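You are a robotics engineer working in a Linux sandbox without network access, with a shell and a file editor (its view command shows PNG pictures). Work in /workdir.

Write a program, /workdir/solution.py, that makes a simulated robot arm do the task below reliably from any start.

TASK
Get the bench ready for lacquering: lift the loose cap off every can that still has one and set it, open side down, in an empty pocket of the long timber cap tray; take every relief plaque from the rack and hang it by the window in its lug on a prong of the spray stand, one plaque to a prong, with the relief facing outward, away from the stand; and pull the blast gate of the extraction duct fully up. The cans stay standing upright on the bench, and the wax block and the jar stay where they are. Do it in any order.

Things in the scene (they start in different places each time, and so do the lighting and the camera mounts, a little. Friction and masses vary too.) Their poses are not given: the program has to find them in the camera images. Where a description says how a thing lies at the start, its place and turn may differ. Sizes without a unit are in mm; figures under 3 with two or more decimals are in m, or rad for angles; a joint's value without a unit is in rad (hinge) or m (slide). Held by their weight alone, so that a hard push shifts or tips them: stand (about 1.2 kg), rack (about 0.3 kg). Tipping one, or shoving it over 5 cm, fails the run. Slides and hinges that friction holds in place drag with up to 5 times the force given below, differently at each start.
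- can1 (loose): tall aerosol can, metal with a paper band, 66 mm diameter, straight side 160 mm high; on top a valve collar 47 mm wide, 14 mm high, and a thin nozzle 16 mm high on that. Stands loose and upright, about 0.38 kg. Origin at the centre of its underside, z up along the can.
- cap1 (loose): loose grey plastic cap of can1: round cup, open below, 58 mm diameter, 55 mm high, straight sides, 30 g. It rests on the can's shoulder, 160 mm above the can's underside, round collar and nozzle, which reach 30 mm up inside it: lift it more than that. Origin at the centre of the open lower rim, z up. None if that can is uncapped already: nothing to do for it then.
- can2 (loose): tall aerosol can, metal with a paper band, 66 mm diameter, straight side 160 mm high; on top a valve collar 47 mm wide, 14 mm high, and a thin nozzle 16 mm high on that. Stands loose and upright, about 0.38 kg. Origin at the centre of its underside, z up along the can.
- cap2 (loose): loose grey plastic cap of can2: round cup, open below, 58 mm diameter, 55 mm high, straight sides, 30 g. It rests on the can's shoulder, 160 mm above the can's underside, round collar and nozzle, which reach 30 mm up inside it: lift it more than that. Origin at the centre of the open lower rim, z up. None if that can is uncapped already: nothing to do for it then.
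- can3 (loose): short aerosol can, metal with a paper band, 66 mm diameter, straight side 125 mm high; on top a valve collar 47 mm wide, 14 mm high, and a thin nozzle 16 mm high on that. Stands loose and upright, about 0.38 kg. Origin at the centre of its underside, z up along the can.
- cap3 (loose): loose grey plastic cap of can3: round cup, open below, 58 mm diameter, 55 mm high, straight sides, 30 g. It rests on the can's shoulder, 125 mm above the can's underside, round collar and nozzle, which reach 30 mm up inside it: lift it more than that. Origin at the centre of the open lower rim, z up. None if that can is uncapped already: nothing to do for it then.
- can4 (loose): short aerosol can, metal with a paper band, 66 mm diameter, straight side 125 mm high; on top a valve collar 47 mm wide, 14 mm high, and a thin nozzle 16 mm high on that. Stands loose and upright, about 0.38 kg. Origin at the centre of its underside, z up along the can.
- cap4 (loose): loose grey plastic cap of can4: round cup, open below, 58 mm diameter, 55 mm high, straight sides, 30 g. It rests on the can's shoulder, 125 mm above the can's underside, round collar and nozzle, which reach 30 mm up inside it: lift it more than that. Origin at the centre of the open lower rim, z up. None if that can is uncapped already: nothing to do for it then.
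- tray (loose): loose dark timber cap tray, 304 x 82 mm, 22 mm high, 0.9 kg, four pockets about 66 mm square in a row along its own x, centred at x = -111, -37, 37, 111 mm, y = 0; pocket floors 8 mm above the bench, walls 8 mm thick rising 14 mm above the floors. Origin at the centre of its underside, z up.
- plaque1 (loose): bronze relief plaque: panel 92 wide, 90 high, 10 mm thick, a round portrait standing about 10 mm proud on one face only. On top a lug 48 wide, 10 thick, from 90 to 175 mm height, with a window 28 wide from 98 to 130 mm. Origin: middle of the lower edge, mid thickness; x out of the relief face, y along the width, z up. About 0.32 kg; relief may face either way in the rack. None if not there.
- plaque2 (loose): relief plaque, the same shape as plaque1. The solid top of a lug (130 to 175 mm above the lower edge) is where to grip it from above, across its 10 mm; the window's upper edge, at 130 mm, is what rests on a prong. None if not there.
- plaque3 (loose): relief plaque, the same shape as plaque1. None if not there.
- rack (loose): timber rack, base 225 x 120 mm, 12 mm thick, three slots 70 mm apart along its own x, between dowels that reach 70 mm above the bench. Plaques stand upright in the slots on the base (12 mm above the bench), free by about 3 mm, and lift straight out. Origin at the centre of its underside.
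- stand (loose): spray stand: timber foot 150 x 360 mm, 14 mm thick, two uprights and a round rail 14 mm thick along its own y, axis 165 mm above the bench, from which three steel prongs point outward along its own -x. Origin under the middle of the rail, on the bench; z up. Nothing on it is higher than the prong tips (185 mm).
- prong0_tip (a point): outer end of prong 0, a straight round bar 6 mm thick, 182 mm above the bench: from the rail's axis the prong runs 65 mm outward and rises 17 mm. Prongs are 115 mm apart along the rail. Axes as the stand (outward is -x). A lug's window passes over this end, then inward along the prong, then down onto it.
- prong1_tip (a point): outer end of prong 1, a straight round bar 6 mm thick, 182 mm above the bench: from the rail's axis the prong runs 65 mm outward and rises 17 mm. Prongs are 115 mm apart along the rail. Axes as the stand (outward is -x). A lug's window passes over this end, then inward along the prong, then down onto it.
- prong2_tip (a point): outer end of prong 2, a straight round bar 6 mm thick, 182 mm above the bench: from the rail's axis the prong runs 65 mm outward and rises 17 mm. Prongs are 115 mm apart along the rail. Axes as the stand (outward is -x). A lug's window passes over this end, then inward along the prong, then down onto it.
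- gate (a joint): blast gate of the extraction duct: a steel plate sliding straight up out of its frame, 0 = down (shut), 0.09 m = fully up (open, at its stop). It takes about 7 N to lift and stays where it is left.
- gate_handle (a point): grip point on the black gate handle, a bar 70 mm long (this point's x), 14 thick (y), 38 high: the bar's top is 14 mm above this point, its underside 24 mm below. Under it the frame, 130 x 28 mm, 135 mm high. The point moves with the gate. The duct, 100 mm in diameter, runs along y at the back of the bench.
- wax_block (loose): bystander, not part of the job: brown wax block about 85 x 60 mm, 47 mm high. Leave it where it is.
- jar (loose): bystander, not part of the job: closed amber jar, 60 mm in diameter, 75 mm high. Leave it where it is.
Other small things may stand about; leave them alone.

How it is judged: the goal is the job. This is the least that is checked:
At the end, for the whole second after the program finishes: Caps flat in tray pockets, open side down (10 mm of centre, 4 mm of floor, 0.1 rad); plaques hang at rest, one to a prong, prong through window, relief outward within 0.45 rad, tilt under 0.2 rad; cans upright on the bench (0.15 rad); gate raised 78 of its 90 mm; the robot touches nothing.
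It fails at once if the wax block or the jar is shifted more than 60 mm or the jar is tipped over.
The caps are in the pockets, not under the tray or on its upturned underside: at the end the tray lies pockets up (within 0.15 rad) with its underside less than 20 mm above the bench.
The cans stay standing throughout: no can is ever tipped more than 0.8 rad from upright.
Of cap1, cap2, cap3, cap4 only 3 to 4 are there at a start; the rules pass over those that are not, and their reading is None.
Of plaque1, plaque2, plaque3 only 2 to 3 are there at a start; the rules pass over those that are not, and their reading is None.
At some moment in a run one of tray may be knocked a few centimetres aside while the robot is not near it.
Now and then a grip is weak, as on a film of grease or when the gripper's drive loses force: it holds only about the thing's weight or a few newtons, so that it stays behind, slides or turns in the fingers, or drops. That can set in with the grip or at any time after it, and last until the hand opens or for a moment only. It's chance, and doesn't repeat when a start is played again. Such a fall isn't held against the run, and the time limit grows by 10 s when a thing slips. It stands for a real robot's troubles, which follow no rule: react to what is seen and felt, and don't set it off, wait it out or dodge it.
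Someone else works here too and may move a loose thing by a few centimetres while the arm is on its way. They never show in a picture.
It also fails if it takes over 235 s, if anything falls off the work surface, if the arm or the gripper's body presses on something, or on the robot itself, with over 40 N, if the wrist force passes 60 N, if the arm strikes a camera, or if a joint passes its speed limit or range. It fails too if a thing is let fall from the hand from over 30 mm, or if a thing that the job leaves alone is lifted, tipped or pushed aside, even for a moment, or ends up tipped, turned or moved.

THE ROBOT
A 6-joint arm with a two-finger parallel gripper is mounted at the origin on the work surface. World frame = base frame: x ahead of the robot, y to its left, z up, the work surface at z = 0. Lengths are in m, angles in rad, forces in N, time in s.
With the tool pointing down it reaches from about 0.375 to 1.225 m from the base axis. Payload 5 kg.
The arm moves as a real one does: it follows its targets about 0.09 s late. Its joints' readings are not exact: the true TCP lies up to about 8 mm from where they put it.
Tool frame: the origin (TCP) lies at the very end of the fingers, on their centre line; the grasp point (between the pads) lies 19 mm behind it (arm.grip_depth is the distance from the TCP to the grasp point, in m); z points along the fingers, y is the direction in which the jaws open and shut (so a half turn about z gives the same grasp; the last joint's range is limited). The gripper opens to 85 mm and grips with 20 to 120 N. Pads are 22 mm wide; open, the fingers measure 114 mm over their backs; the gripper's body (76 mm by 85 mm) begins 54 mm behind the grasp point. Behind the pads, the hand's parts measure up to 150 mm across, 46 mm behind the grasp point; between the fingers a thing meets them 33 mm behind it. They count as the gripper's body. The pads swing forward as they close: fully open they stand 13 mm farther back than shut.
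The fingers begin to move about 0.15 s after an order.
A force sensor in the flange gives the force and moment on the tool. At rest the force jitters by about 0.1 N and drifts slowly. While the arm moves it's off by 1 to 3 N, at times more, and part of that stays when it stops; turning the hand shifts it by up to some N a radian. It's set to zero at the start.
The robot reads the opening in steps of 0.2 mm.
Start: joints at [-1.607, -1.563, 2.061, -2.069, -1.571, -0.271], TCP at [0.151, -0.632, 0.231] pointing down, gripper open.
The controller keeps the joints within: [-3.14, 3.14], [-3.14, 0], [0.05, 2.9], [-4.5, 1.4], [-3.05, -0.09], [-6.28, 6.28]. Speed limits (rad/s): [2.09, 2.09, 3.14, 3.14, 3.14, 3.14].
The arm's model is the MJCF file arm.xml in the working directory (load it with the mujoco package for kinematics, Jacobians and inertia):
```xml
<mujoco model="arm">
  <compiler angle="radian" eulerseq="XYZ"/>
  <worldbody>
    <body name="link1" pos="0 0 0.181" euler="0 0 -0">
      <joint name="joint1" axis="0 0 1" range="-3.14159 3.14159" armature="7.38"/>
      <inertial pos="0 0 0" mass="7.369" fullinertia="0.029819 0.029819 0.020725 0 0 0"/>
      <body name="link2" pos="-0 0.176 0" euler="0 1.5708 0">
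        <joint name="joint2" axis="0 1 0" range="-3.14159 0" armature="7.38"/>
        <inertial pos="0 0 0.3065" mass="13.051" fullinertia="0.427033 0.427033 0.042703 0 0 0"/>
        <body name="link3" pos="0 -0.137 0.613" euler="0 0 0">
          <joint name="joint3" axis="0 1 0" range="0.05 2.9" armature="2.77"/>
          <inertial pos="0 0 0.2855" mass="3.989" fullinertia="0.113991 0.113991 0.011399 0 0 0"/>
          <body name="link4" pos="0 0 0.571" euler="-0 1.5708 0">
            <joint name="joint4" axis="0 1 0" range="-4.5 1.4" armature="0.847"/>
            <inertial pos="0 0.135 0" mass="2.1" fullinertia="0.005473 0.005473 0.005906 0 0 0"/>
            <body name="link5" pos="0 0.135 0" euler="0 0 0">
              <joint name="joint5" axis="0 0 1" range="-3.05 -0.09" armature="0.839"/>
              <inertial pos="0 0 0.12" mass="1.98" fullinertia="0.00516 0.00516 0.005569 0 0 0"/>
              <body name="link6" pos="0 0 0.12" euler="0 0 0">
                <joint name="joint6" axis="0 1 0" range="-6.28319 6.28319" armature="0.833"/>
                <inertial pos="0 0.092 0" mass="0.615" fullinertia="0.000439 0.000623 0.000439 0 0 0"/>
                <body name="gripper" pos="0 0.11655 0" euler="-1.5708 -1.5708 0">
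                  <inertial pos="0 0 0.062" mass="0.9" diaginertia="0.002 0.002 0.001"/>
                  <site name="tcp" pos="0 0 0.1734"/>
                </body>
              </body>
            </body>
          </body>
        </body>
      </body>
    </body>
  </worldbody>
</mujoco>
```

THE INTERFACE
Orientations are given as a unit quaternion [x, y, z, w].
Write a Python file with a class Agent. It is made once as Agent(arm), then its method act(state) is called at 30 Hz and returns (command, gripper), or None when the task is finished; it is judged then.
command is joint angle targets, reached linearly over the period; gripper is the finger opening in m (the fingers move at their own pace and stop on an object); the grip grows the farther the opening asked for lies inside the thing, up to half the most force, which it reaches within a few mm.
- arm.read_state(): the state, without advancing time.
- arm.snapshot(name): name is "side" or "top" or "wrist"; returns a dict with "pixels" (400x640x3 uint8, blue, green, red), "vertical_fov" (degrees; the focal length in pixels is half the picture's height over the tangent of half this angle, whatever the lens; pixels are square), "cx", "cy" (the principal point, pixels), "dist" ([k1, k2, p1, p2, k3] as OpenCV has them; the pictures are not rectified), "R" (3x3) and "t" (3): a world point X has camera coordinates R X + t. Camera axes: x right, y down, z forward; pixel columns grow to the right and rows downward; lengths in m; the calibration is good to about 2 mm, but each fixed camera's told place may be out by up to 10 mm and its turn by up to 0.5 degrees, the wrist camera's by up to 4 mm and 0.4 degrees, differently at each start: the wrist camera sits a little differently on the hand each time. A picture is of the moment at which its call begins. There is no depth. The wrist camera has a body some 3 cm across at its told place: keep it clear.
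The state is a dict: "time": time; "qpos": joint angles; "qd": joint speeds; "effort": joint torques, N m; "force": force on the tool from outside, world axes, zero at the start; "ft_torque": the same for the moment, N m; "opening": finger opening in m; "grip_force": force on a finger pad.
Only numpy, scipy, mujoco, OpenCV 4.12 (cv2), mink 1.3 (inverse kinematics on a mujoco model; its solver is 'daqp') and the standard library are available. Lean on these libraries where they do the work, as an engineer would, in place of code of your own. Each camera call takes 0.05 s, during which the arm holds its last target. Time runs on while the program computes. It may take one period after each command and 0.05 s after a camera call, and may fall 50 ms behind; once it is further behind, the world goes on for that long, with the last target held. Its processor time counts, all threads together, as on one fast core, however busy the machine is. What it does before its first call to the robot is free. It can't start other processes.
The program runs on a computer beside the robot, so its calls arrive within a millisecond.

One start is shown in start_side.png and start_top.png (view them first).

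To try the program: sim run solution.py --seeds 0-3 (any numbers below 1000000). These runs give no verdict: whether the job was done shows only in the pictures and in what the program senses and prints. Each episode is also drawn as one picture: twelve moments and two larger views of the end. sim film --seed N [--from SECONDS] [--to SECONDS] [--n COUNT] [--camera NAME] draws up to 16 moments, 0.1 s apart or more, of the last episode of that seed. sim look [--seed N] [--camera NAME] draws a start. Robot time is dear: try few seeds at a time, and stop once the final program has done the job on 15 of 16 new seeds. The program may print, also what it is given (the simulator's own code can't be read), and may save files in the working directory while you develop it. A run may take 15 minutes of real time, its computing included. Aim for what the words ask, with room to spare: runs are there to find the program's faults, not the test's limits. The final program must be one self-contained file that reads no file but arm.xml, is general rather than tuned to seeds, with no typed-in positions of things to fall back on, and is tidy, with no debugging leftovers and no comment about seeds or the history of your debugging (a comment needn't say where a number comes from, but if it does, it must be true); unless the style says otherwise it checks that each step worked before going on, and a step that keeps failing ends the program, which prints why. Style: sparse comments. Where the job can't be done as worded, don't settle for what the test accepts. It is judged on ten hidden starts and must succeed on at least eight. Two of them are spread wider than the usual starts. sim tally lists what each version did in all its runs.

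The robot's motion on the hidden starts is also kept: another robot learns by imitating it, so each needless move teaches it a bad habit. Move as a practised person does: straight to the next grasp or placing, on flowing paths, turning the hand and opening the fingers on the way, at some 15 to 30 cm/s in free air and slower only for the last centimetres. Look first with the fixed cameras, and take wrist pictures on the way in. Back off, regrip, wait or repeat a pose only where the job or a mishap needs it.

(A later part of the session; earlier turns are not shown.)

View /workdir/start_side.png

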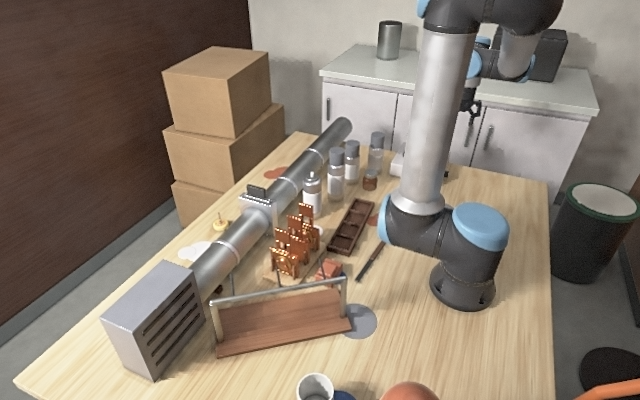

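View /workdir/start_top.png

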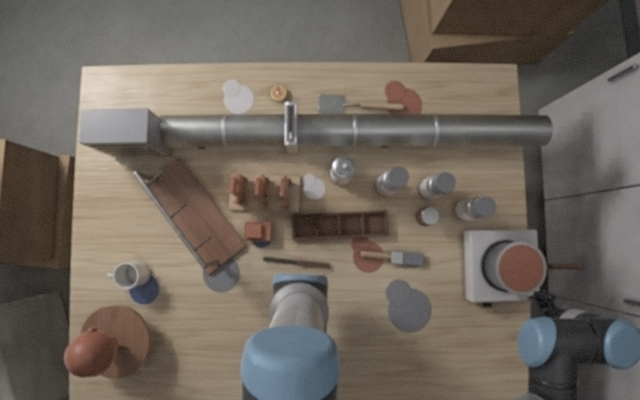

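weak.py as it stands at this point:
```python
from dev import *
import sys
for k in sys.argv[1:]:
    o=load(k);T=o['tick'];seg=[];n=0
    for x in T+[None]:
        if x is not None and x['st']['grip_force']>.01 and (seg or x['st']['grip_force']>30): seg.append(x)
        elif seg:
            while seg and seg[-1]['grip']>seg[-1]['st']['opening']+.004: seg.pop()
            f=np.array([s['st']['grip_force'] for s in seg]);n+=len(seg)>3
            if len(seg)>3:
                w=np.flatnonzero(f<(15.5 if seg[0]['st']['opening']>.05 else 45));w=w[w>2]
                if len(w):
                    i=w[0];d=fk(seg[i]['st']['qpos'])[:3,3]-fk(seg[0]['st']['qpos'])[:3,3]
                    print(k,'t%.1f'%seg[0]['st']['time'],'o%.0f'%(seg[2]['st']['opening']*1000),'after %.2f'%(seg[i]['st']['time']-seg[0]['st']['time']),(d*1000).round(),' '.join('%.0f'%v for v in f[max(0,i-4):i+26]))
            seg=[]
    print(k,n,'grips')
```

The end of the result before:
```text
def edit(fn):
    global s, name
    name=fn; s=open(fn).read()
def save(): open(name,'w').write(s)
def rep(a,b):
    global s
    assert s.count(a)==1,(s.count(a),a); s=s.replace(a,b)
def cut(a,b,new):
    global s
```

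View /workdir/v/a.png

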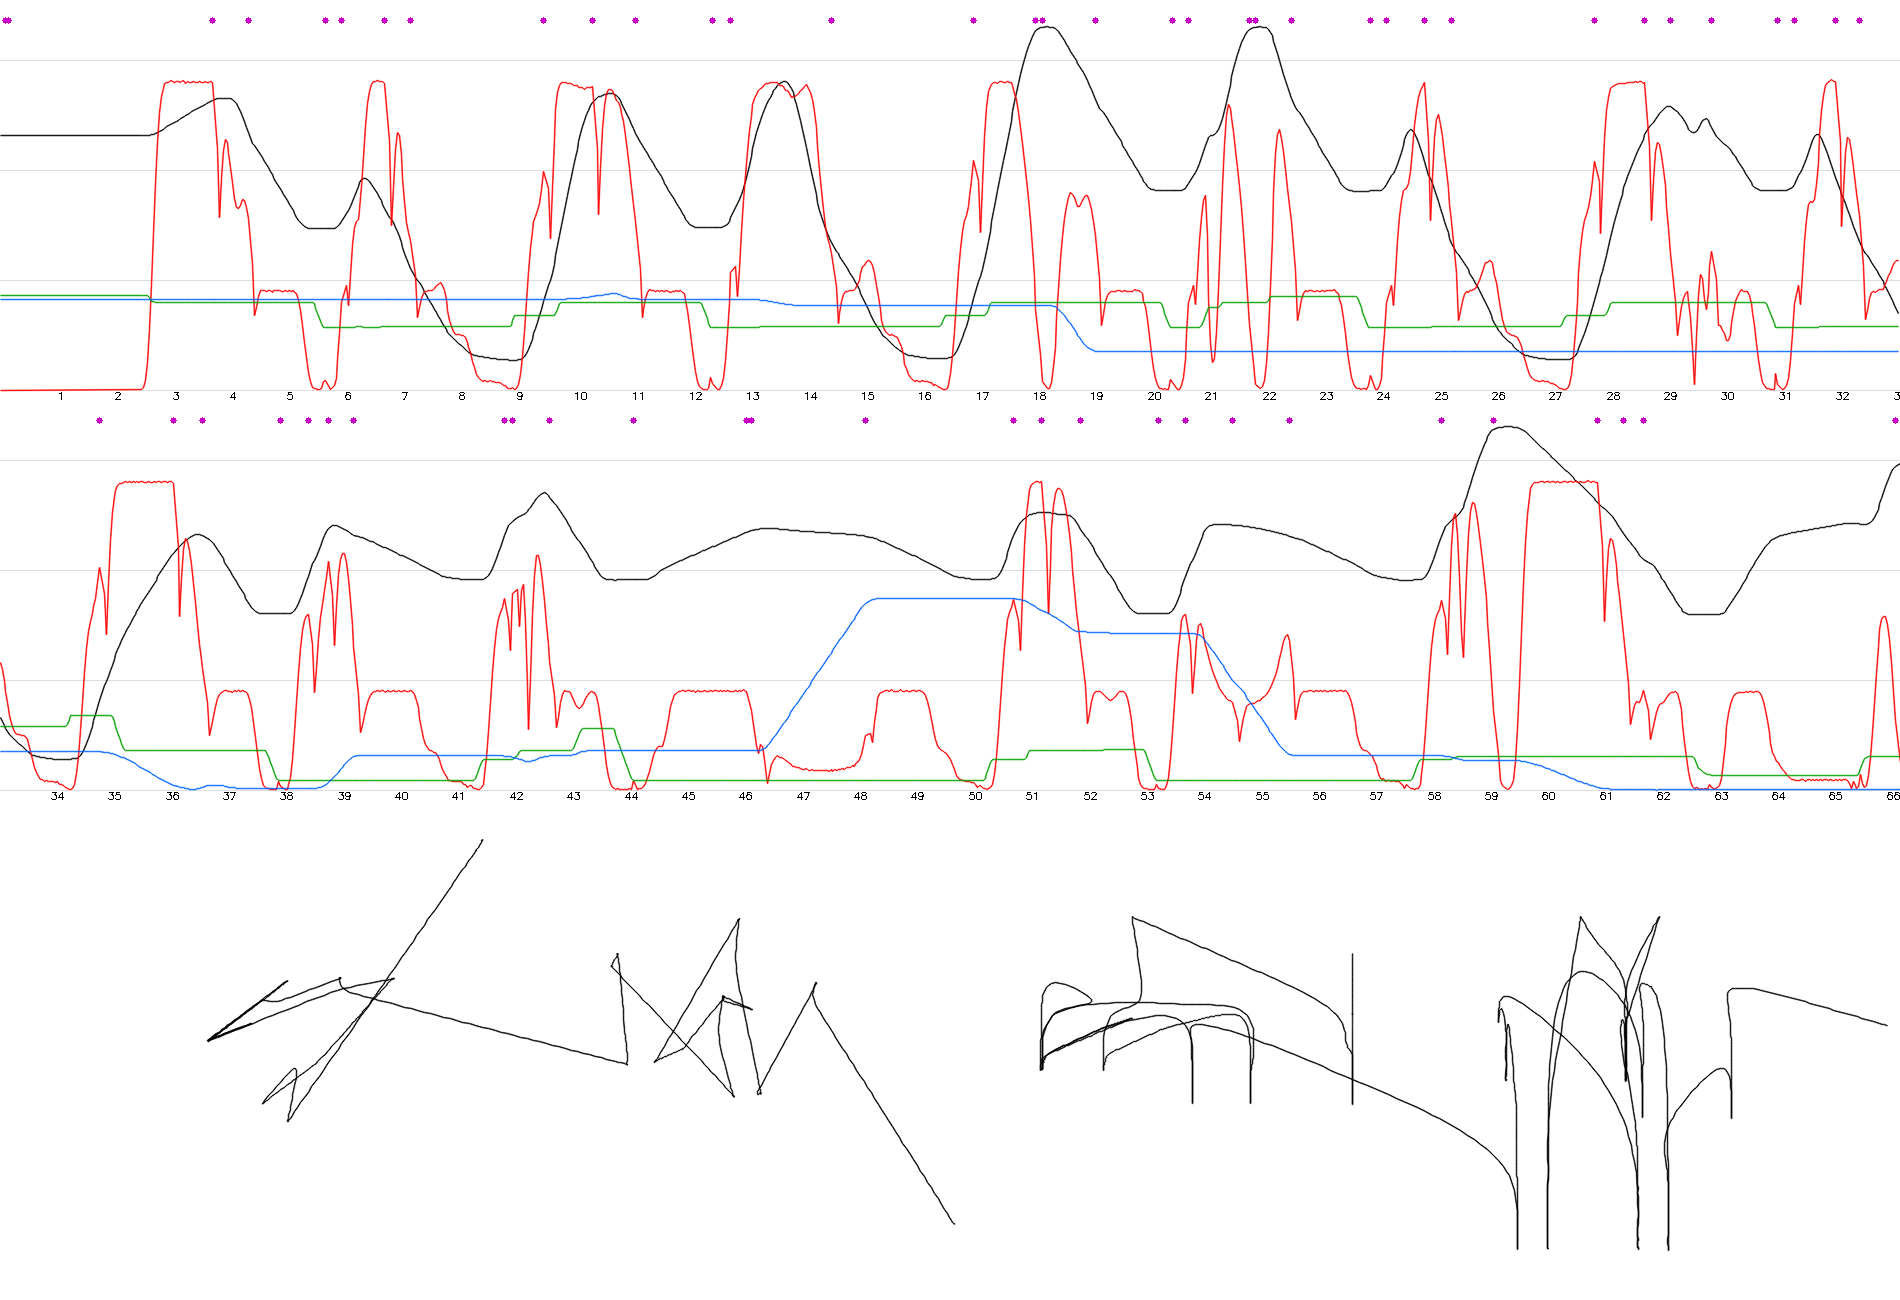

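```bash
cd /workdir && python show.py d8fc f 28 30.5; python show.py d8fc t 28.5 30.2 | cut -c1-170
```

```text
29 t=28.68 [ 452. -235.  232.] -2.38
     CAN 0 [ 519.6 -174.6  160. ] 0.000 q0.24 d [-0.4  0.4 -0. ] 
     CAN 0 [ 562.4 -175.9  127.2] 0.000 q0.47 d [ 2.4 -0.9  0.2] 
     CAN 0 [ 559.7 -177.2  127. ] 0.000 q0.40 d [-0.3 -2.2 -0. ] 
     CAN 0 [ 539.9 -184.   162.5] 0.000 q0.54 d [-0.1 -1.   0.5] 
     CAN 0 [ 538.2 -184.6  162.4] 0.000 q0.62 d [-1.8 -1.6  0.4] 
30 t=29.12 [ 514. -181.  257.] -2.38
     CAN 0 [ 519.9 -174.6  160.2] 0.000 q0.22 d [-0.1  0.4  0.2] 
     CAN 0 [ 548.7 -183.9  127.1] 0.000 q0.29 d [ 0.7 -0.9  0.1] 
     CAN 0 [ 536.1 -185.2  127.2] 0.000 q0.39 d [-3.9 -2.2  0.2] 
     CAN 0 [ 537.4 -183.8  161.9] 0.000 q0.73 d [ 1.4 -0.8 -0.1] 
     CAN 0 [ 563.8 -178.1  162.1] 0.000 q0.16 d [-0.2  0.9  0.1] 
31 t=29.84 [ 533. -181.  239.] -2.38
     CAN 0 [ 537.2 -183.6  162.1] 0.000 q0.77 d [-0.3  0.2  0.2] 
28.51 [ 420.5 -262.9  212.2] -2.38 tz226.4 F [ 1.1 -1.3 -0.2] o79.9/80.0 g0.0 cpu1 17 pick_cap>approach>until
28.54 [ 426.7 -257.4  216.4] -2.38 tz230.2 F [ 1.3 -1.5 -1.3] o79.9/80.0 g0.0 cpu0 16 pick_cap>approach>until
28.57 [ 433.  -251.8  220.4] -2.38 tz233.9 F [ 2.1  0.1 -0.3] o79.9/80.0 g0.0 cpu0 15 pick_cap>approach>until
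28.61 [ 439.4 -246.2  224.3] -2.38 tz237.6 F [ 1.2  1.  -0.2] o79.9/80.0 g0.0 cpu3 14 pick_cap>approach>until
28.64 [ 445.7 -240.6  228.1] -2.38 tz241.1 F [ 1.  -0.4 -1.5] o79.9/80.0 g0.0 cpu1 13 pick_cap>approach>until
28.68 [ 452.1 -235.   231.9] -2.38 tz244.4 F [ 2.2 -0.3 -1. ] o79.9/80.0 g0.0 cpu33 12 approach>look>locate_can
28.76 [ 464.8 -224.   239.5] -2.38 tz247.5 F [ 2.7 -2.4  0.9] o79.9/80.0 g0.0 cpu69 11 approach>look>locate_can
28.79 [ 468.3 -220.7  241.3] -2.38 tz250.3 F [ 0.3 -3.2 -1.4] o79.9/80.0 g0.0 cpu27 10 approach>look>locate_can
28.82 [ 472.7 -216.6  243.5] -2.38 tz252.7 F [ 0.7 -1.8  0.3] o79.9/80.0 g0.0 cpu26 9 approach>look>locate_can
28.86 [ 477.7 -212.2  246.1] -2.38 tz254.9 F [ 1.6 -1.1  1.1] o79.9/80.0 g0.0 cpu31 7 approach>look>locate_can
28.89 [ 483.  -207.6  248.7] -2.38 tz256.6 F [1.8 0.3 0.9] o79.9/80.0 g0.0 cpu0 6 pick_cap>approach>until
28.93 [ 488.3 -203.   251.3] -2.38 tz257.8 F [ 2.9 -0.4  1.8] o79.9/80.0 g0.0 cpu1 3 pick_cap>approach>until
28.96 [ 493.4 -198.6  253.5] -2.38 tz258.5 F [ 2.5 -1.2  1.8] o79.9/80.0 g0.0 cpu0 1 pick_cap>approach>until
28.99 [ 498.2 -194.4  255.4] -2.38 tz258.3 F [2.8 0.2 1.7] o79.9/80.0 g0.0 cpu2 1 approach>pause>until
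29.02 [ 502.8 -190.4  256.9] -2.38 tz257.3 F [1.7 1.7 1.9] o79.9/80.0 g0.0 cpu0 1 approach>pause>until
29.06 [ 506.9 -186.8  257.7] -2.38 tz255.5 F [ 1.1 -0.2  2.8] o79.9/80.0 g0.0 cpu0 1 approach>pause>until
29.09 [ 510.6 -183.6  258. ] -2.38 tz253.0 F [ 1.8 -0.4  2.2] o79.9/80.0 g0.0 cpu0 1 approach>pause>until
29.12 [ 513.7 -180.9  257.4] -2.38 tz250.2 F [1.5 0.3 0.8] o79.9/80.0 g0.0 cpu236 1 approach>look>locate_can
29.21 [ 517.9 -176.8  254.1] -2.38 tz247.2 F [2.8 1.1 1. ] o79.9/80.0 g0.0 cpu38 1 approach>look>locate_can
29.24 [ 518.7 -176.2  252.8] -2.38 tz244.2 F [ 3.  -0.   2.2] o79.9/80.0 g0.0 cpu47 1 approach>look>locate_can
29.27 [ 519.4 -175.7  250.9] -2.38 tz241.2 F [ 2.7 -0.   1.1] o79.9/80.0 g0.0 cpu66 1 approach>look>locate_can
29.31 [ 519.8 -175.4  248.4] -2.38 tz238.2 F [1.9 0.5 1.7] o79.9/80.0 g0.0 cpu25 1 approach>look>locate_can
29.34 [ 519.9 -175.2  245.7] -2.38 tz235.3 F [ 2.7 -0.5  2. ] o79.9/80.0 g0.0 cpu18 43 pick_cap>approach>until
29.38 [ 520.  -175.1  242.8] -2.38 tz233.2 F [ 2.8 -0.4  1.5] o79.9/80.0 g0.0 cpu1 43 pick_cap>approach>until
29.41 [ 520.  -175.   239.8] -2.38 tz232.3 F [ 1.9 -1.3  0.8] o79.9/80.0 g0.0 cpu0 43 pick_cap>approach>until
29.44 [ 520.  -175.   237.1] -2.38 tz233.1 F [ 1.2 -0.5  1.8] o79.9/80.0 g0.0 cpu0 39 pick_cap>approach>until
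29.48 [ 519.9 -174.9  234.9] -2.38 tz235.7 F [ 2.3  0.  -0.1] o79.9/80.0 g0.0 cpu0 30 pick_cap>approach>until
29.51 [ 519.8 -174.8  233.7] -2.38 tz239.7 F [ 1.9 -0.3 -0.1] o79.9/80.0 g0.0 cpu0 25 pick_cap>approach>until
29.54 [ 519.7 -174.7  233.7] -2.38 tz244.0 F [ 2.2 -0.2 -0.6] o79.9/80.0 g0.0 cpu0 21 pick_cap>approach>until
29.57 [ 519.8 -174.8  235.3] -2.38 tz247.2 F [ 1.4 -1.  -1.6] o79.9/80.0 g0.0 cpu1 17 pick_cap>approach>until
29.61 [ 520.2 -175.   238.2] -2.38 tz248.4 F [ 1.2 -1.  -1. ] o79.9/80.0 g0.0 cpu0 14 pick_cap>approach>until
29.64 [ 521.  -175.4  241.6] -2.38 tz247.4 F [ 2.  -1.1  0.7] o79.9/80.0 g0.0 cpu0 9 pick_cap>approach>until
29.68 [ 522.4 -176.1  244.6] -2.38 tz244.5 F [ 1.6 -2.1  2.5] o79.9/80.0 g0.0 cpu0 1 pick_cap>approach>until
29.71 [ 524.2 -177.1  246.3] -2.38 tz240.6 F [1.2 0.1 3.2] o79.9/80.0 g0.0 cpu0 1 approach>pause>until
29.74 [ 526.4 -178.3  246.5] -2.38 tz236.3 F [ 1.2 -0.2  3.6] o79.9/80.0 g0.0 cpu1 0 approach>pause>until
29.77 [ 528.7 -179.4  245. ] -2.38 tz232.3 F [ 2.4 -0.8  2.9] o79.9/80.0 g0.0 cpu0 0 approach>pause>until
29.81 [ 530.8 -180.5  242.2] -2.38 tz228.8 F [ 1.2 -0.1  1.7] o79.9/80.0 g0.0 cpu0 0 approach>pause>until
29.84 [ 532.7 -181.5  238.5] -2.38 tz226.1 F [ 0.8 -2.   1.4] o79.9/80.0 g0.0 cpu131 0 approach>look>locate_can
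29.93 [ 535.4 -182.8  230.7] -2.38 tz224.1 F [ 1.3 -0.1 -0.1] o79.9/80.0 g0.0 cpu4 1 take>feel>until
29.96 [ 536.  -183.1  228.9] -2.38 tz222.6 F [ 1.2 -0.9  0.8] o79.9/80.0 g0.0 cpu0 1 take>feel>until
29.99 [ 536.5 -183.4  227. ] -2.38 tz221.4 F [ 1.4 -1.2  0.9] o79.9/80.0 g0.0 cpu1 1 take>feel>until
30.02 [ 536.9 -183.6  225.3] -2.38 tz220.0 F [ 2.  -0.2  0.3] o79.9/80.0 g0.0 cpu0 1 take>feel>until
30.06 [ 537.1 -183.7  223.6] -2.38 tz218.3 F [1.6 0.4 1.2] o79.9/80.0 g0.0 cpu0 1 take>feel>until
30.09 [ 537.2 -183.7  222.1] -2.38 tz216.0 F [ 2.3 -0.1  0.8] o79.9/80.0 g0.0 cpu0 1 take>feel>until
30.12 [ 537.3 -183.7  220.6] -2.38 tz213.4 F [2.7 0.2 1.8] o79.9/80.0 g0.0 cpu0 1 take>feel>until
30.16 [ 537.3 -183.7  218.9] -2.38 tz210.5 F [ 1.8 -0.3  2.1] o79.9/80.0 g0.0 cpu1 1 take>feel>until
30.19 [ 537.3 -183.7  216.9] -2.38 tz207.5 F [1.8 0.  1.9] o79.9/80.0 g0.0 cpu0 1 take>feel>until
```

```bash
cd /workdir && sim run trial.py --seeds 18-25
```

```text
seed 18: ran (54.31 s, 2.31 s of it while the program computed)
  peaks (forces smoothed over 0.04 s; joint_speed as a share of its limit): {'wrist_N': 20.48, 'joint_speed': 0.65}; upsets: ['tray was moved 35 mm at 7.3 s', 'tray knocked at 18.7 s']
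  printed:
    log 766f
     53.01 Done
seed 19: ran (55.85 s, 2.6 s of it while the program computed)
  peaks (forces smoothed over 0.04 s; joint_speed as a share of its limit): {'wrist_N': 26.63, 'joint_speed': 0.62}; upsets: ['tray knocked at 7.3 s']
  printed:
    log a75a
     54.55 Done
seed 20: ran (54.31 s, 2.98 s of it while the program computed)
  peaks (forces smoothed over 0.04 s; joint_speed as a share of its limit): {'wrist_N': 21.42, 'joint_speed': 0.6}; upsets: ['tray was moved 26 mm at 6.8 s']
  printed:
    log 114e
     52.96 Done
seed 21: ran (62.74 s, 4.29 s of it while the program computed)
  peaks (forces smoothed over 0.04 s; joint_speed as a share of its limit): {'wrist_N': 20.33, 'joint_speed': 0.63}; upsets: ['tray knocked at 31.9 s']
  printed:
    log b651
     61.44 Done
seed 22: ran (47.62 s, 3.5 s of it while the program computed)
  peaks (forces smoothed over 0.04 s; joint_speed as a share of its limit): {'wrist_N': 19.95, 'joint_speed': 0.56}
  printed:
    log 6bc0
     46.32 Done
seed 23: ran (53.37 s, 1.98 s of it while the program computed)
  peaks (forces smoothed over 0.04 s; joint_speed as a share of its limit): {'wrist_N': 21.47, 'joint_speed': 0.58}; upsets: ['tray was moved 27 mm at 6.3 s', 'tray knocked at 30.5 s']
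  printed:
    log 013a
     52.07 Done
seed 24: ran (50.86 s, 1.96 s of it while the program computed)
  peaks (forces smoothed over 0.04 s; joint_speed as a share of its limit): {'wrist_N': 23.3, 'joint_speed': 0.57}; upsets: ['tray was moved 35 mm at 5.8 s', 'tray knocked at 37.4 s']
  printed:
    log 0313
     49.56 Done
seed 25: ran (46.82 s, 2.3 s of it while the program computed)
  peaks (forces smoothed over 0.04 s; joint_speed as a share of its limit): {'wrist_N': 20.31, 'joint_speed': 0.68}
  printed:
    log 8171
     45.52 Done
seed 18 drawn, picture: /workdir/pics/film_92_18.png
seed 19 drawn, picture: /workdir/pics/film_92_19.png
seed 20 drawn, picture: /workdir/pics/film_92_20.png
seed 21 drawn, picture: /workdir/pics/film_92_21.png
seed 22 drawn, picture: /workdir/pics/film_92_22.png
seed 23 drawn, picture: /workdir/pics/film_92_23.png
seed 24 drawn, picture: /workdir/pics/film_92_24.png
seed 25 drawn, picture: /workdir/pics/film_92_25.png
8 run
```

```bash
cd /workdir && cat > ends.py <<'EOF'
import sys,cv2,numpy as np
n=sys.argv[1];rows=[]
for s in sys.argv[2:]:
    im=cv2.imread(f'pics/film_{n}_{s}.png')
    side=cv2.resize(im[450:675,900:1200],(600,450),interpolation=cv2.INTER_CUBIC)
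    r=np.hstack([side,im[675:1125]]);cv2.putText(r,s,(500,40),0,1.2,(0,255,255),2);rows.append(r)
cv2.imwrite(sys.argv[0][:0]+'v/e%s.png'%sys.argv[2],np.vstack(rows))
EOF
python ends.py 92 18 19 20 21; python ends.py 92 22 23 24 25
```

View /workdir/v/e18.png

View /workdir/v/e22.png

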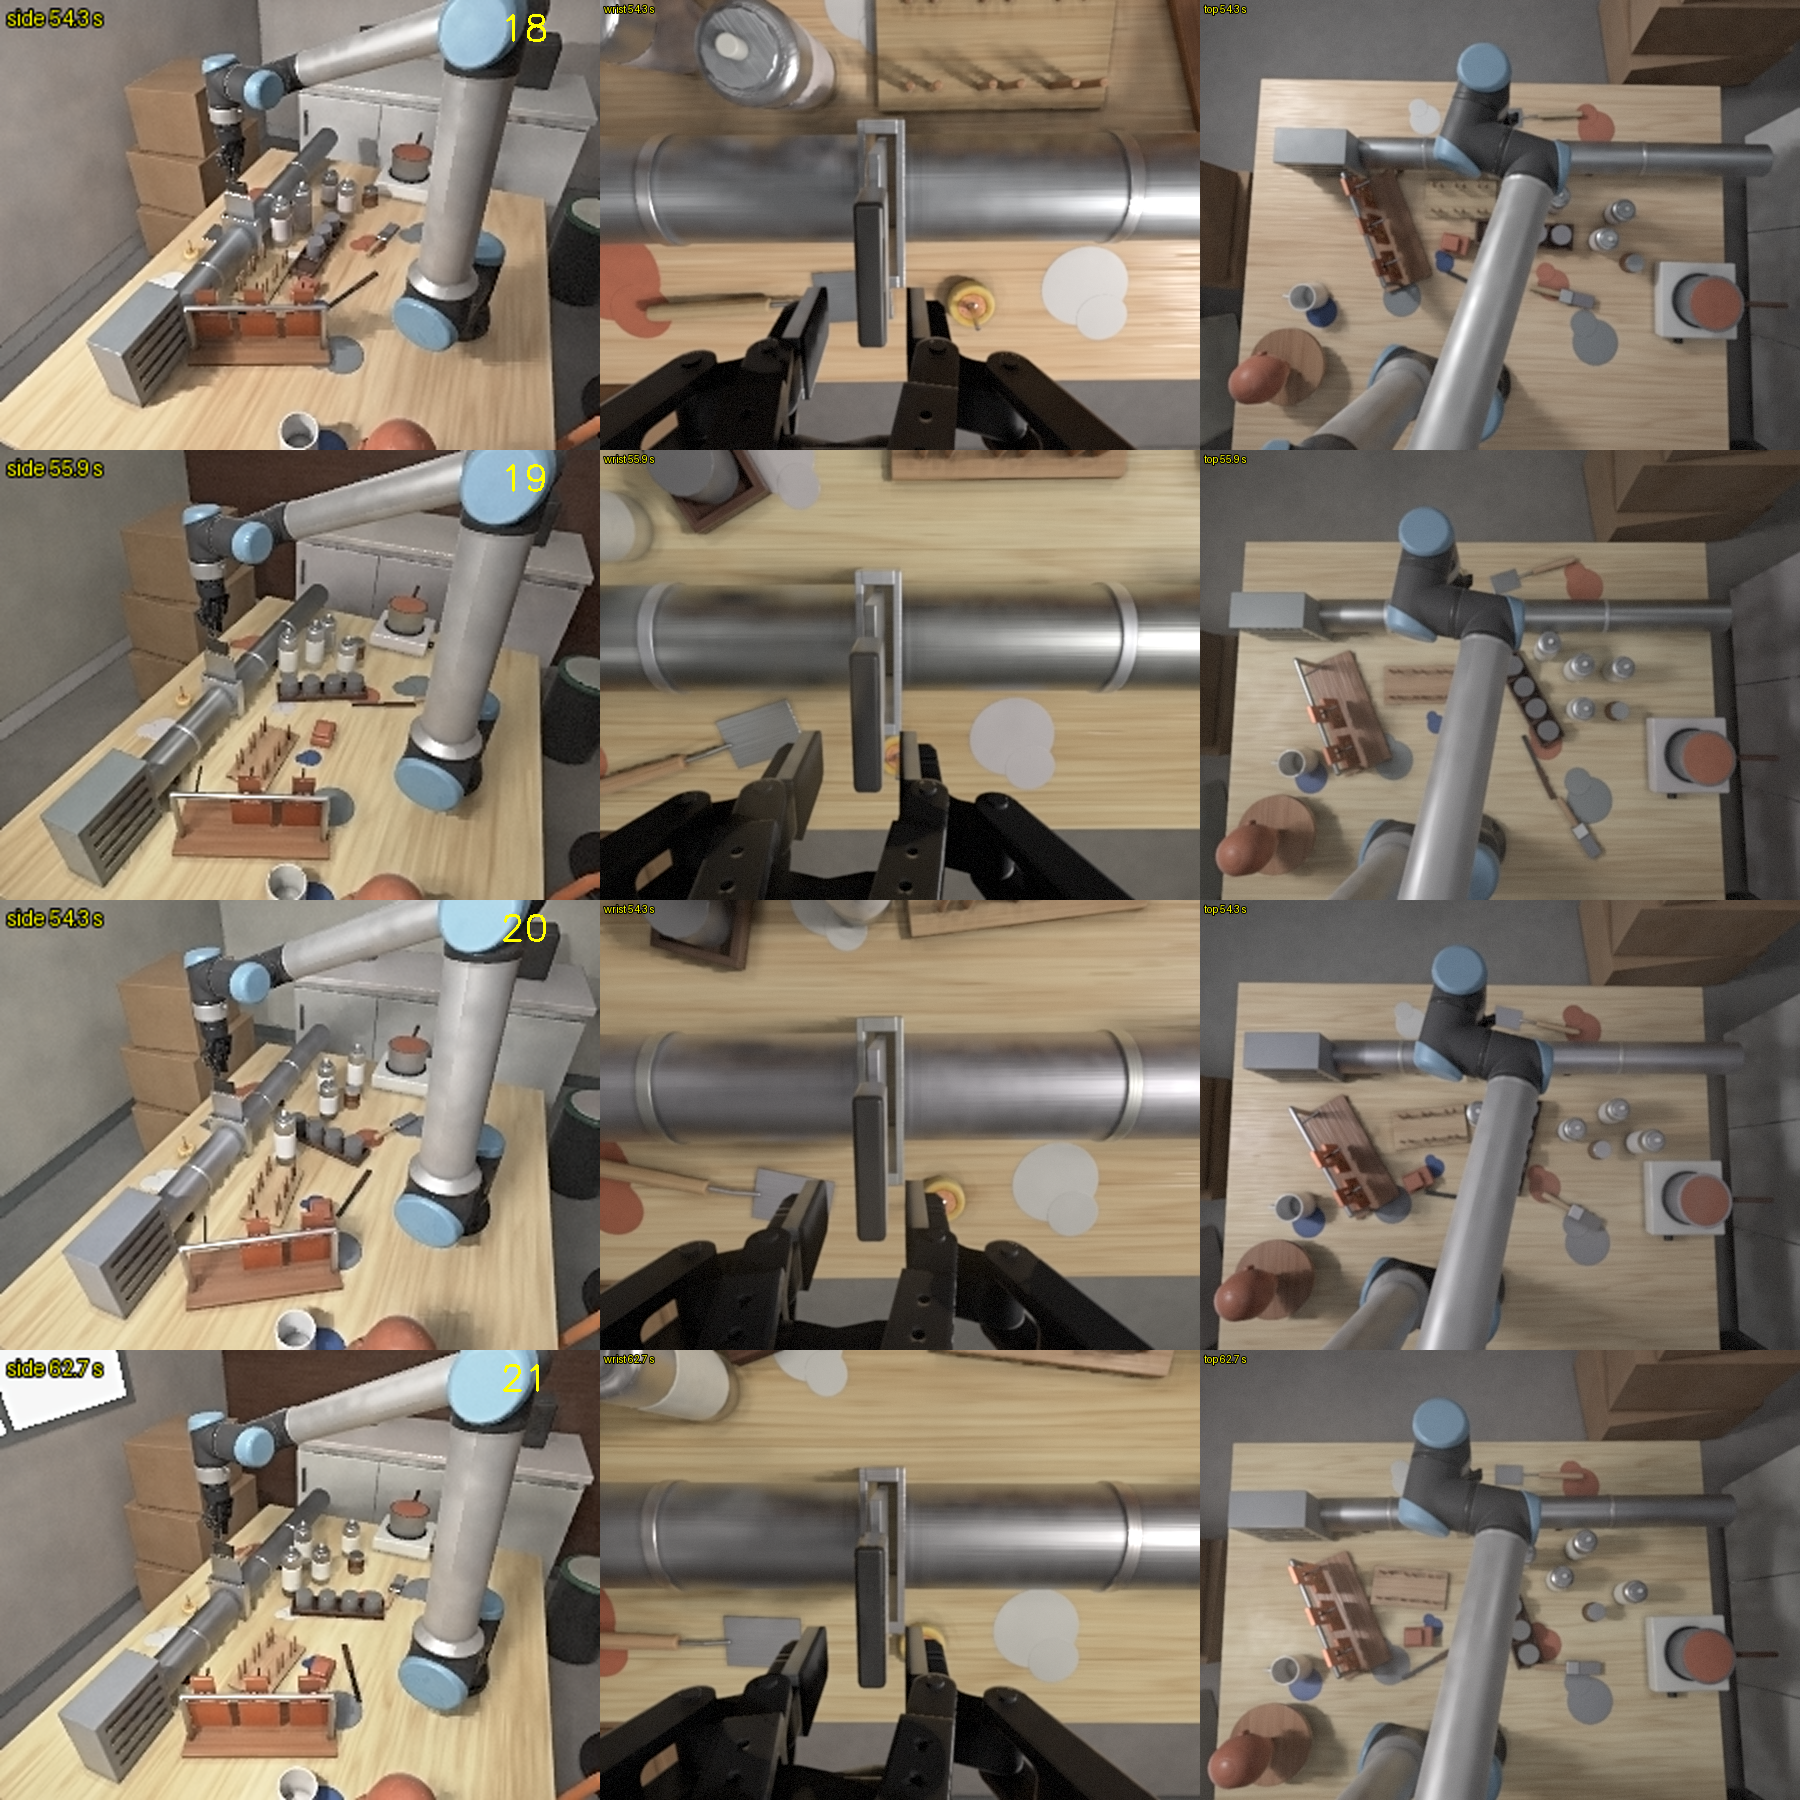

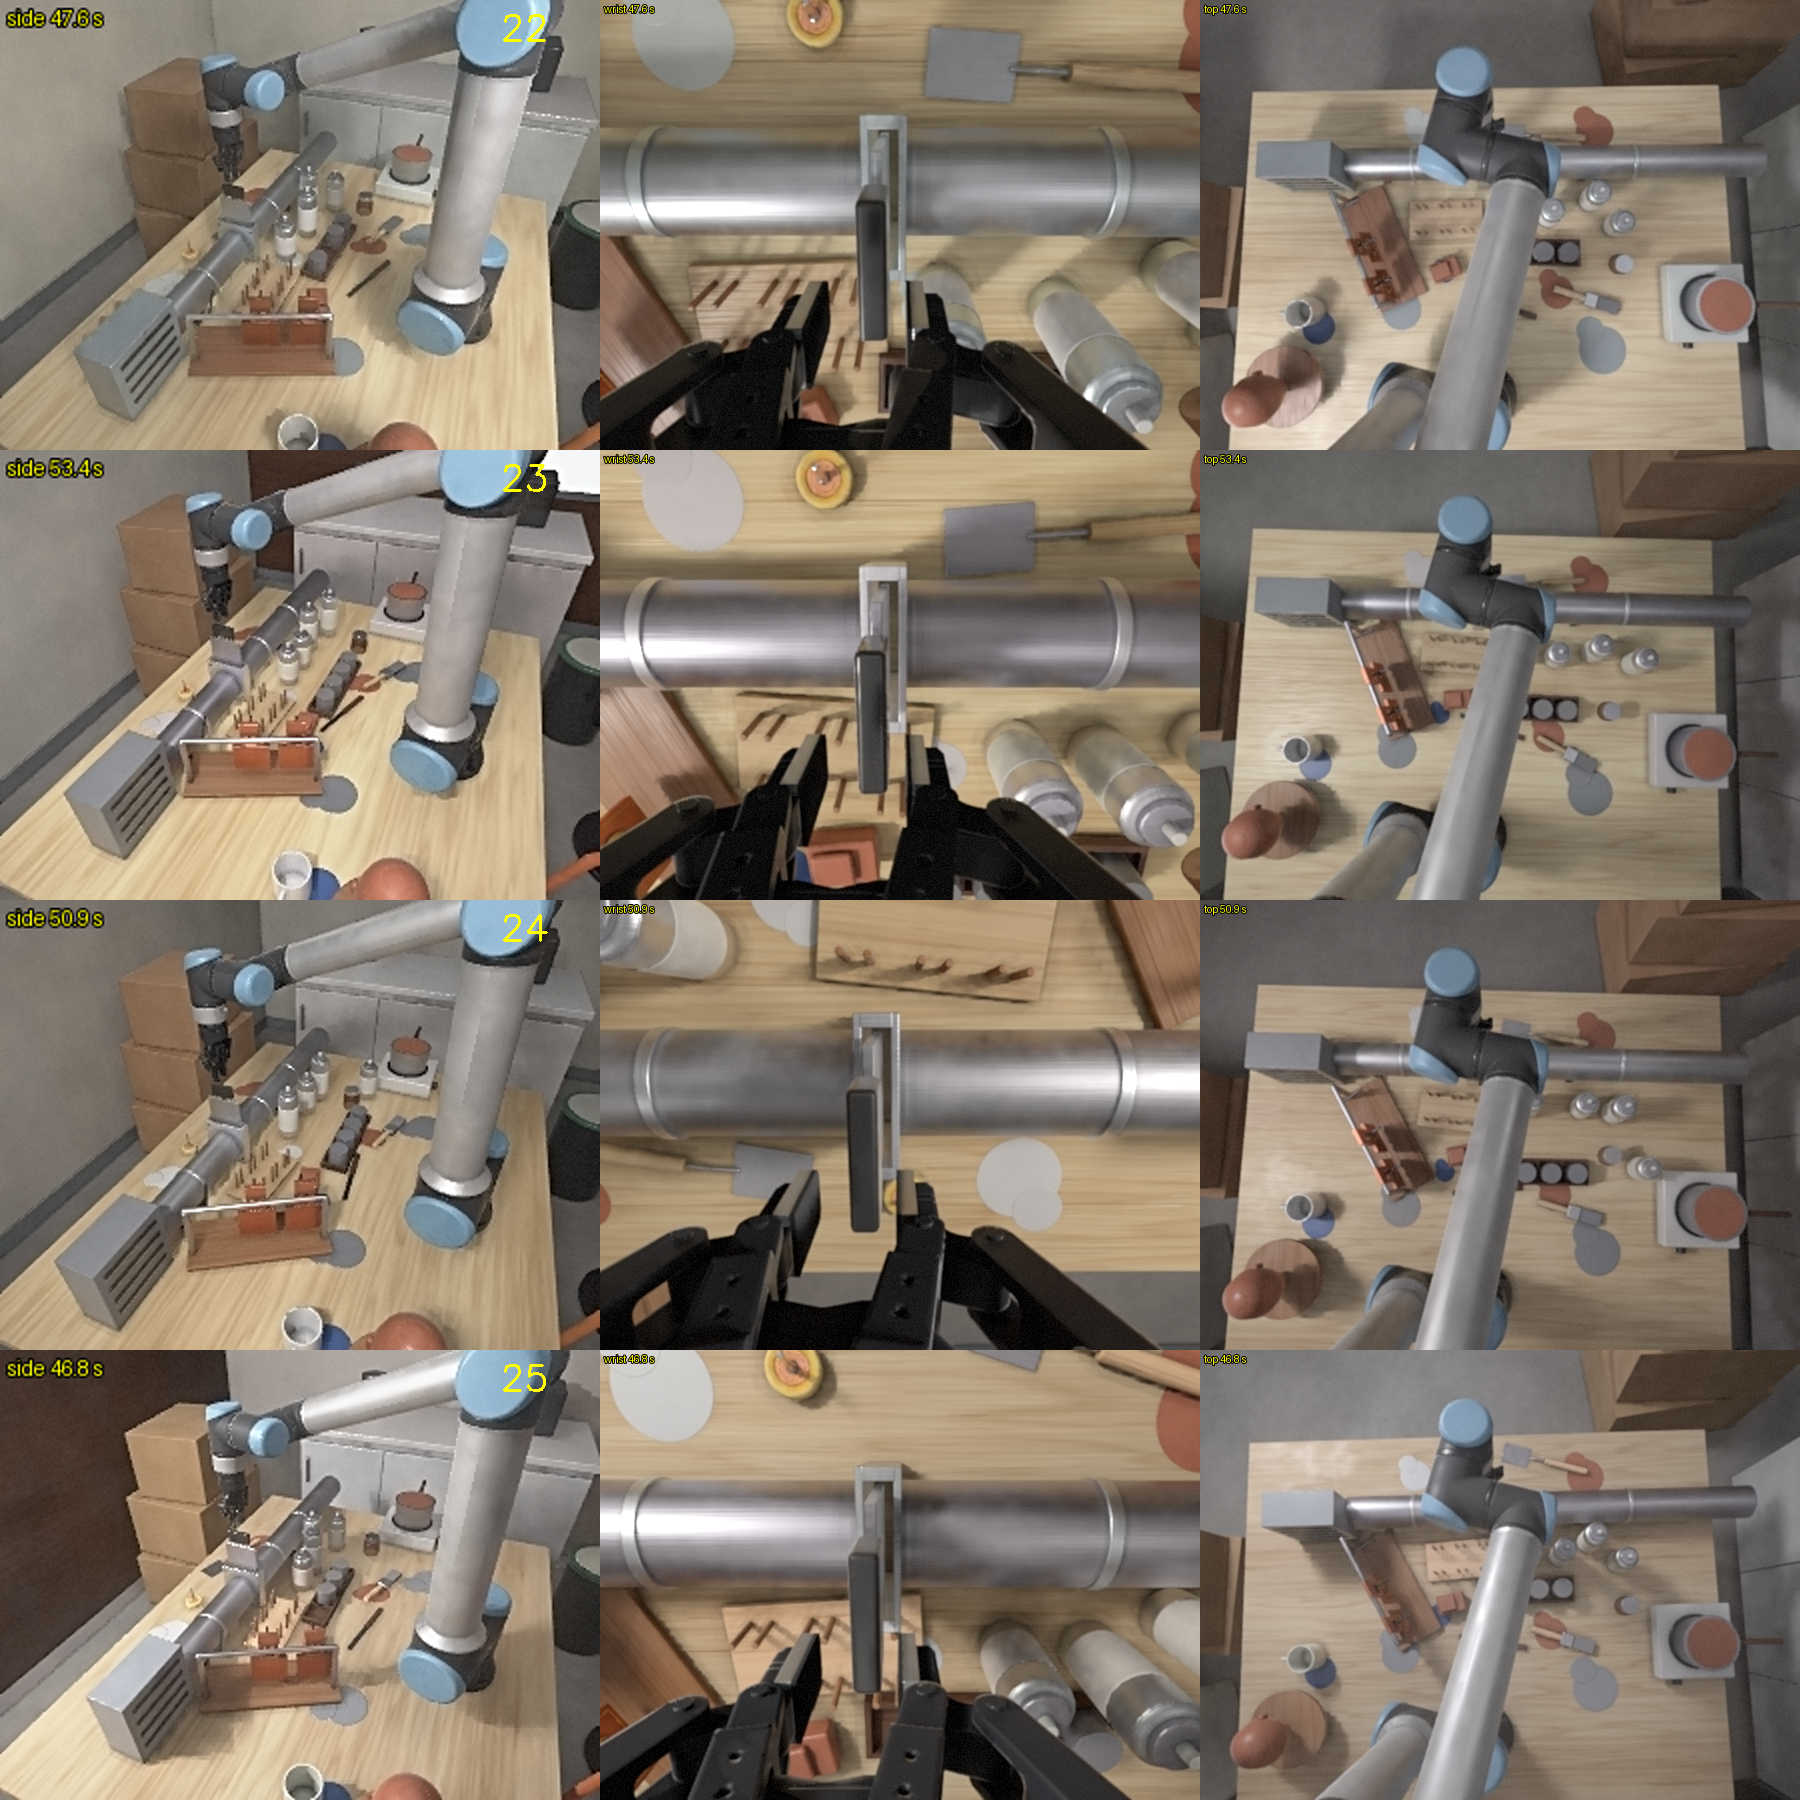

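```bash
cd /workdir && I="766f a75a 114e b651 6bc0 013a 0313 8171"; python weak.py $I; sim film --seed 25 --from 45.6 --to 46.8 --n 9 --camera side; sim tally | tail -30
```

```bash
cd /workdir && cat > wig.py <<'EOF'
import sys,pickle,numpy as np
for k in sys.argv[1:]:
    f=open(f'data/r_{k}.pkl','rb');T=[];F=[];shots=[]
    while True:
        try: a,v=pickle.load(f)
        except EOFError: break
        (T if a=='tick' else F if a=='fit' else shots).append(v)
    t=np.array([x['st']['time'] for x in T]);P=np.array([x['target'] for x in T]);w=['>'.join(x['where'][1:3]) for x in T]
    # count vertical reversals within each approach
    out=[];i=0
    ph=[(x['where'][1] if len(x['where'])>1 else '', 'approach' in x['where']) for x in T]
    while i<len(T):
        j=i
        while j<len(T) and ph[j]==ph[i]: j+=1
        if ph[i][1]:
            z=P[i:j,2];top=z.argmax();d=z[top:]
            rise=(d-np.minimum.accumulate(d)).max()
            L=np.linalg.norm(np.diff(P[i:j,:2],axis=0),axis=1).sum()-np.linalg.norm(P[j-1,:2]-P[i,:2])
            yaw=np.abs(np.diff(P[i:j,3])).sum()-abs(P[j-1,3]-P[i,3])
            if rise>.003 or L>.02 or yaw>.15: out.append('%s@%.1f-%.1f rise%.0f extra%.0f yaw%.2f'%(ph[i][0],t[i],t[j-1],rise*1e3,L*1e3,yaw))
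        i=j
    print(k,len(shots),'shots',*out,sep='\n   ')
EOF
python wig.py 766f a75a 114e b651 6bc0 013a 0313 8171
```

```text
766f 7 grips
a75a 7 grips
114e 7 grips
b651 8 grips
6bc0 6 grips
013a 7 grips
0313 7 grips
8171 6 grips
picture: /workdir/pics/part_0_25.png
versions 1-2: 12 runs
version 3, survey.py: 3 runs, on seeds 0,3,5; peak wrist force 3 N, highest fall 0 mm, largest shift of a thing to be left alone 0 mm
version 4, trial.py: 1 runs, on seeds 0; peak wrist force 62 N, highest fall 0 mm, largest shift of a thing to be left alone 0 mm
version 5, trial.py: 1 runs, on seeds 0; peak wrist force 60 N, highest fall 0 mm, largest shift of a thing to be left alone 0 mm
version 6, trial.py: 1 runs, on seeds 0; peak wrist force 68 N, highest fall 0 mm, largest shift of a thing to be left alone 0 mm
version 7, trial.py: 4 runs, on seeds 0-3; peak wrist force 37 N, highest fall 3 mm, largest shift of a thing to be left alone 11 mm
version 8, trial.py: 4 runs, on seeds 4-7; peak wrist force 57 N, highest fall 13 mm, largest shift of a thing to be left alone 21 mm
version 9, drops.py: 4 runs, on seeds 4-7; peak wrist force 66 N, highest fall 164 mm, largest shift of a thing to be left alone 58 mm
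version 10, trial.py: 8 runs, on seeds 8-15; peak wrist force 60 N, highest fall 2 mm, largest shift of a thing to be left alone 32 mm
version 11, trial.py: 8 runs, on seeds 8-12,14,16-17; peak wrist force 24 N, highest fall 0 mm, largest shift of a thing to be left alone 19 mm
version 12, grab2.py: 36 runs, on seeds 100-135; peak wrist force 0 N, highest fall 0 mm, largest shift of a thing to be left alone 0 mm
version 13, trial2.py: 2 runs, on seeds 16-17; peak wrist force 23 N, highest fall 13 mm, largest shift of a thing to be left alone 1 mm
version 14, trial.py: 8 runs, on seeds 18-25; peak wrist force 27 N, highest fall 0 mm, largest shift of a thing to be left alone 41 mm
The program as it stands hasn't run.
```

```text
766f
   48
   shots
   pick_cap@0.0-4.3 rise0 extra1 yaw0.49
   place_cap@5.6-8.8 rise1 extra14 yaw0.26
a75a
   53
   shots
   place_cap@5.8-9.5 rise34 extra53 yaw0.00
114e
   50
   shots
   pick_plaque@36.6-39.7 rise2 extra26 yaw0.05
b651
   55
   shots
6bc0
   43
   shots
013a
   49
   shots
   place_cap@5.2-7.9 rise43 extra8 yaw0.00
0313
   50
   shots
   place_cap@4.9-6.7 rise0 extra53 yaw0.52
8171
   43
   shots
   pick_plaque@23.1-25.6 rise17 extra29 yaw0.39
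```

```bash
cd /workdir && sim tally | head -5; sim --help; sim tally --help; sim film --help
```

View /workdir/pics/part_0_25.png

```text
versions 1-2: 12 runs
version 3, survey.py: 3 runs, on seeds 0,3,5; peak wrist force 3 N, highest fall 0 mm, largest shift of a thing to be left alone 0 mm
version 4, trial.py: 1 runs, on seeds 0; peak wrist force 62 N, highest fall 0 mm, largest shift of a thing to be left alone 0 mm
version 5, trial.py: 1 runs, on seeds 0; peak wrist force 60 N, highest fall 0 mm, largest shift of a thing to be left alone 0 mm
version 6, trial.py: 1 runs, on seeds 0; peak wrist force 68 N, highest fall 0 mm, largest shift of a thing to be left alone 0 mm
usage: sim [-h] {run,look,film,tally} ...

positional arguments:
  {run,look,film,tally}

options:
  -h, --help            show this help message and exit
usage: sim tally [-h] [program]

positional arguments:
  program

options:
  -h, --help  show this help message and exit
usage: sim film [-h] [--seed SEED] [--from START] [--to STOP] [--n N]
                [--camera CAMERA]

options:
  -h, --help       show this help message and exit
  --seed SEED
  --from START
  --to STOP
  --n N
  --camera CAMERA
```

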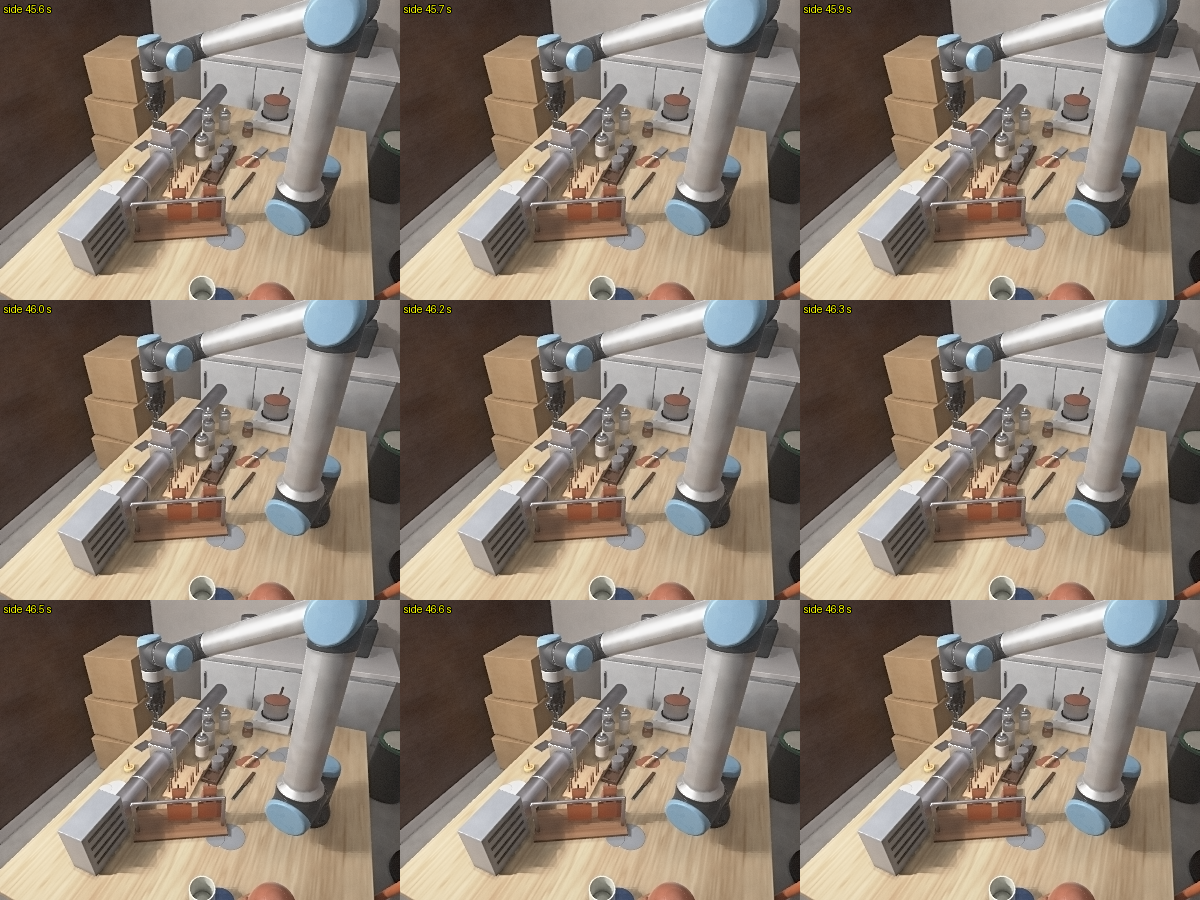

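```bash
cd /workdir && cat > shift.py <<'EOF'
import sys,subprocess,cv2,numpy as np
rows=[]
for s in sys.argv[2:]:
    o=subprocess.run(f'sim film --seed {s} --n 4 --camera {sys.argv[1]}',shell=True,capture_output=True,text=True).stdout
    im=cv2.imread(o.split()[-1]);print(s,o.strip(),im.shape)
    cv2.imwrite(f'v/sh_{sys.argv[1]}_{s}.png',im)
EOF
python shift.py top 18 19 20 21 22 23 24 25
```

```text
18 picture: /workdir/pics/part_1_18.png (900, 1200, 3)
19 picture: /workdir/pics/part_2_19.png (900, 1200, 3)
20 picture: /workdir/pics/part_3_20.png (900, 1200, 3)
21 picture: /workdir/pics/part_4_21.png (900, 1200, 3)
22 picture: /workdir/pics/part_5_22.png (900, 1200, 3)
23 picture: /workdir/pics/part_6_23.png (900, 1200, 3)
24 picture: /workdir/pics/part_7_24.png (900, 1200, 3)
25 picture: /workdir/pics/part_8_25.png (900, 1200, 3)
```

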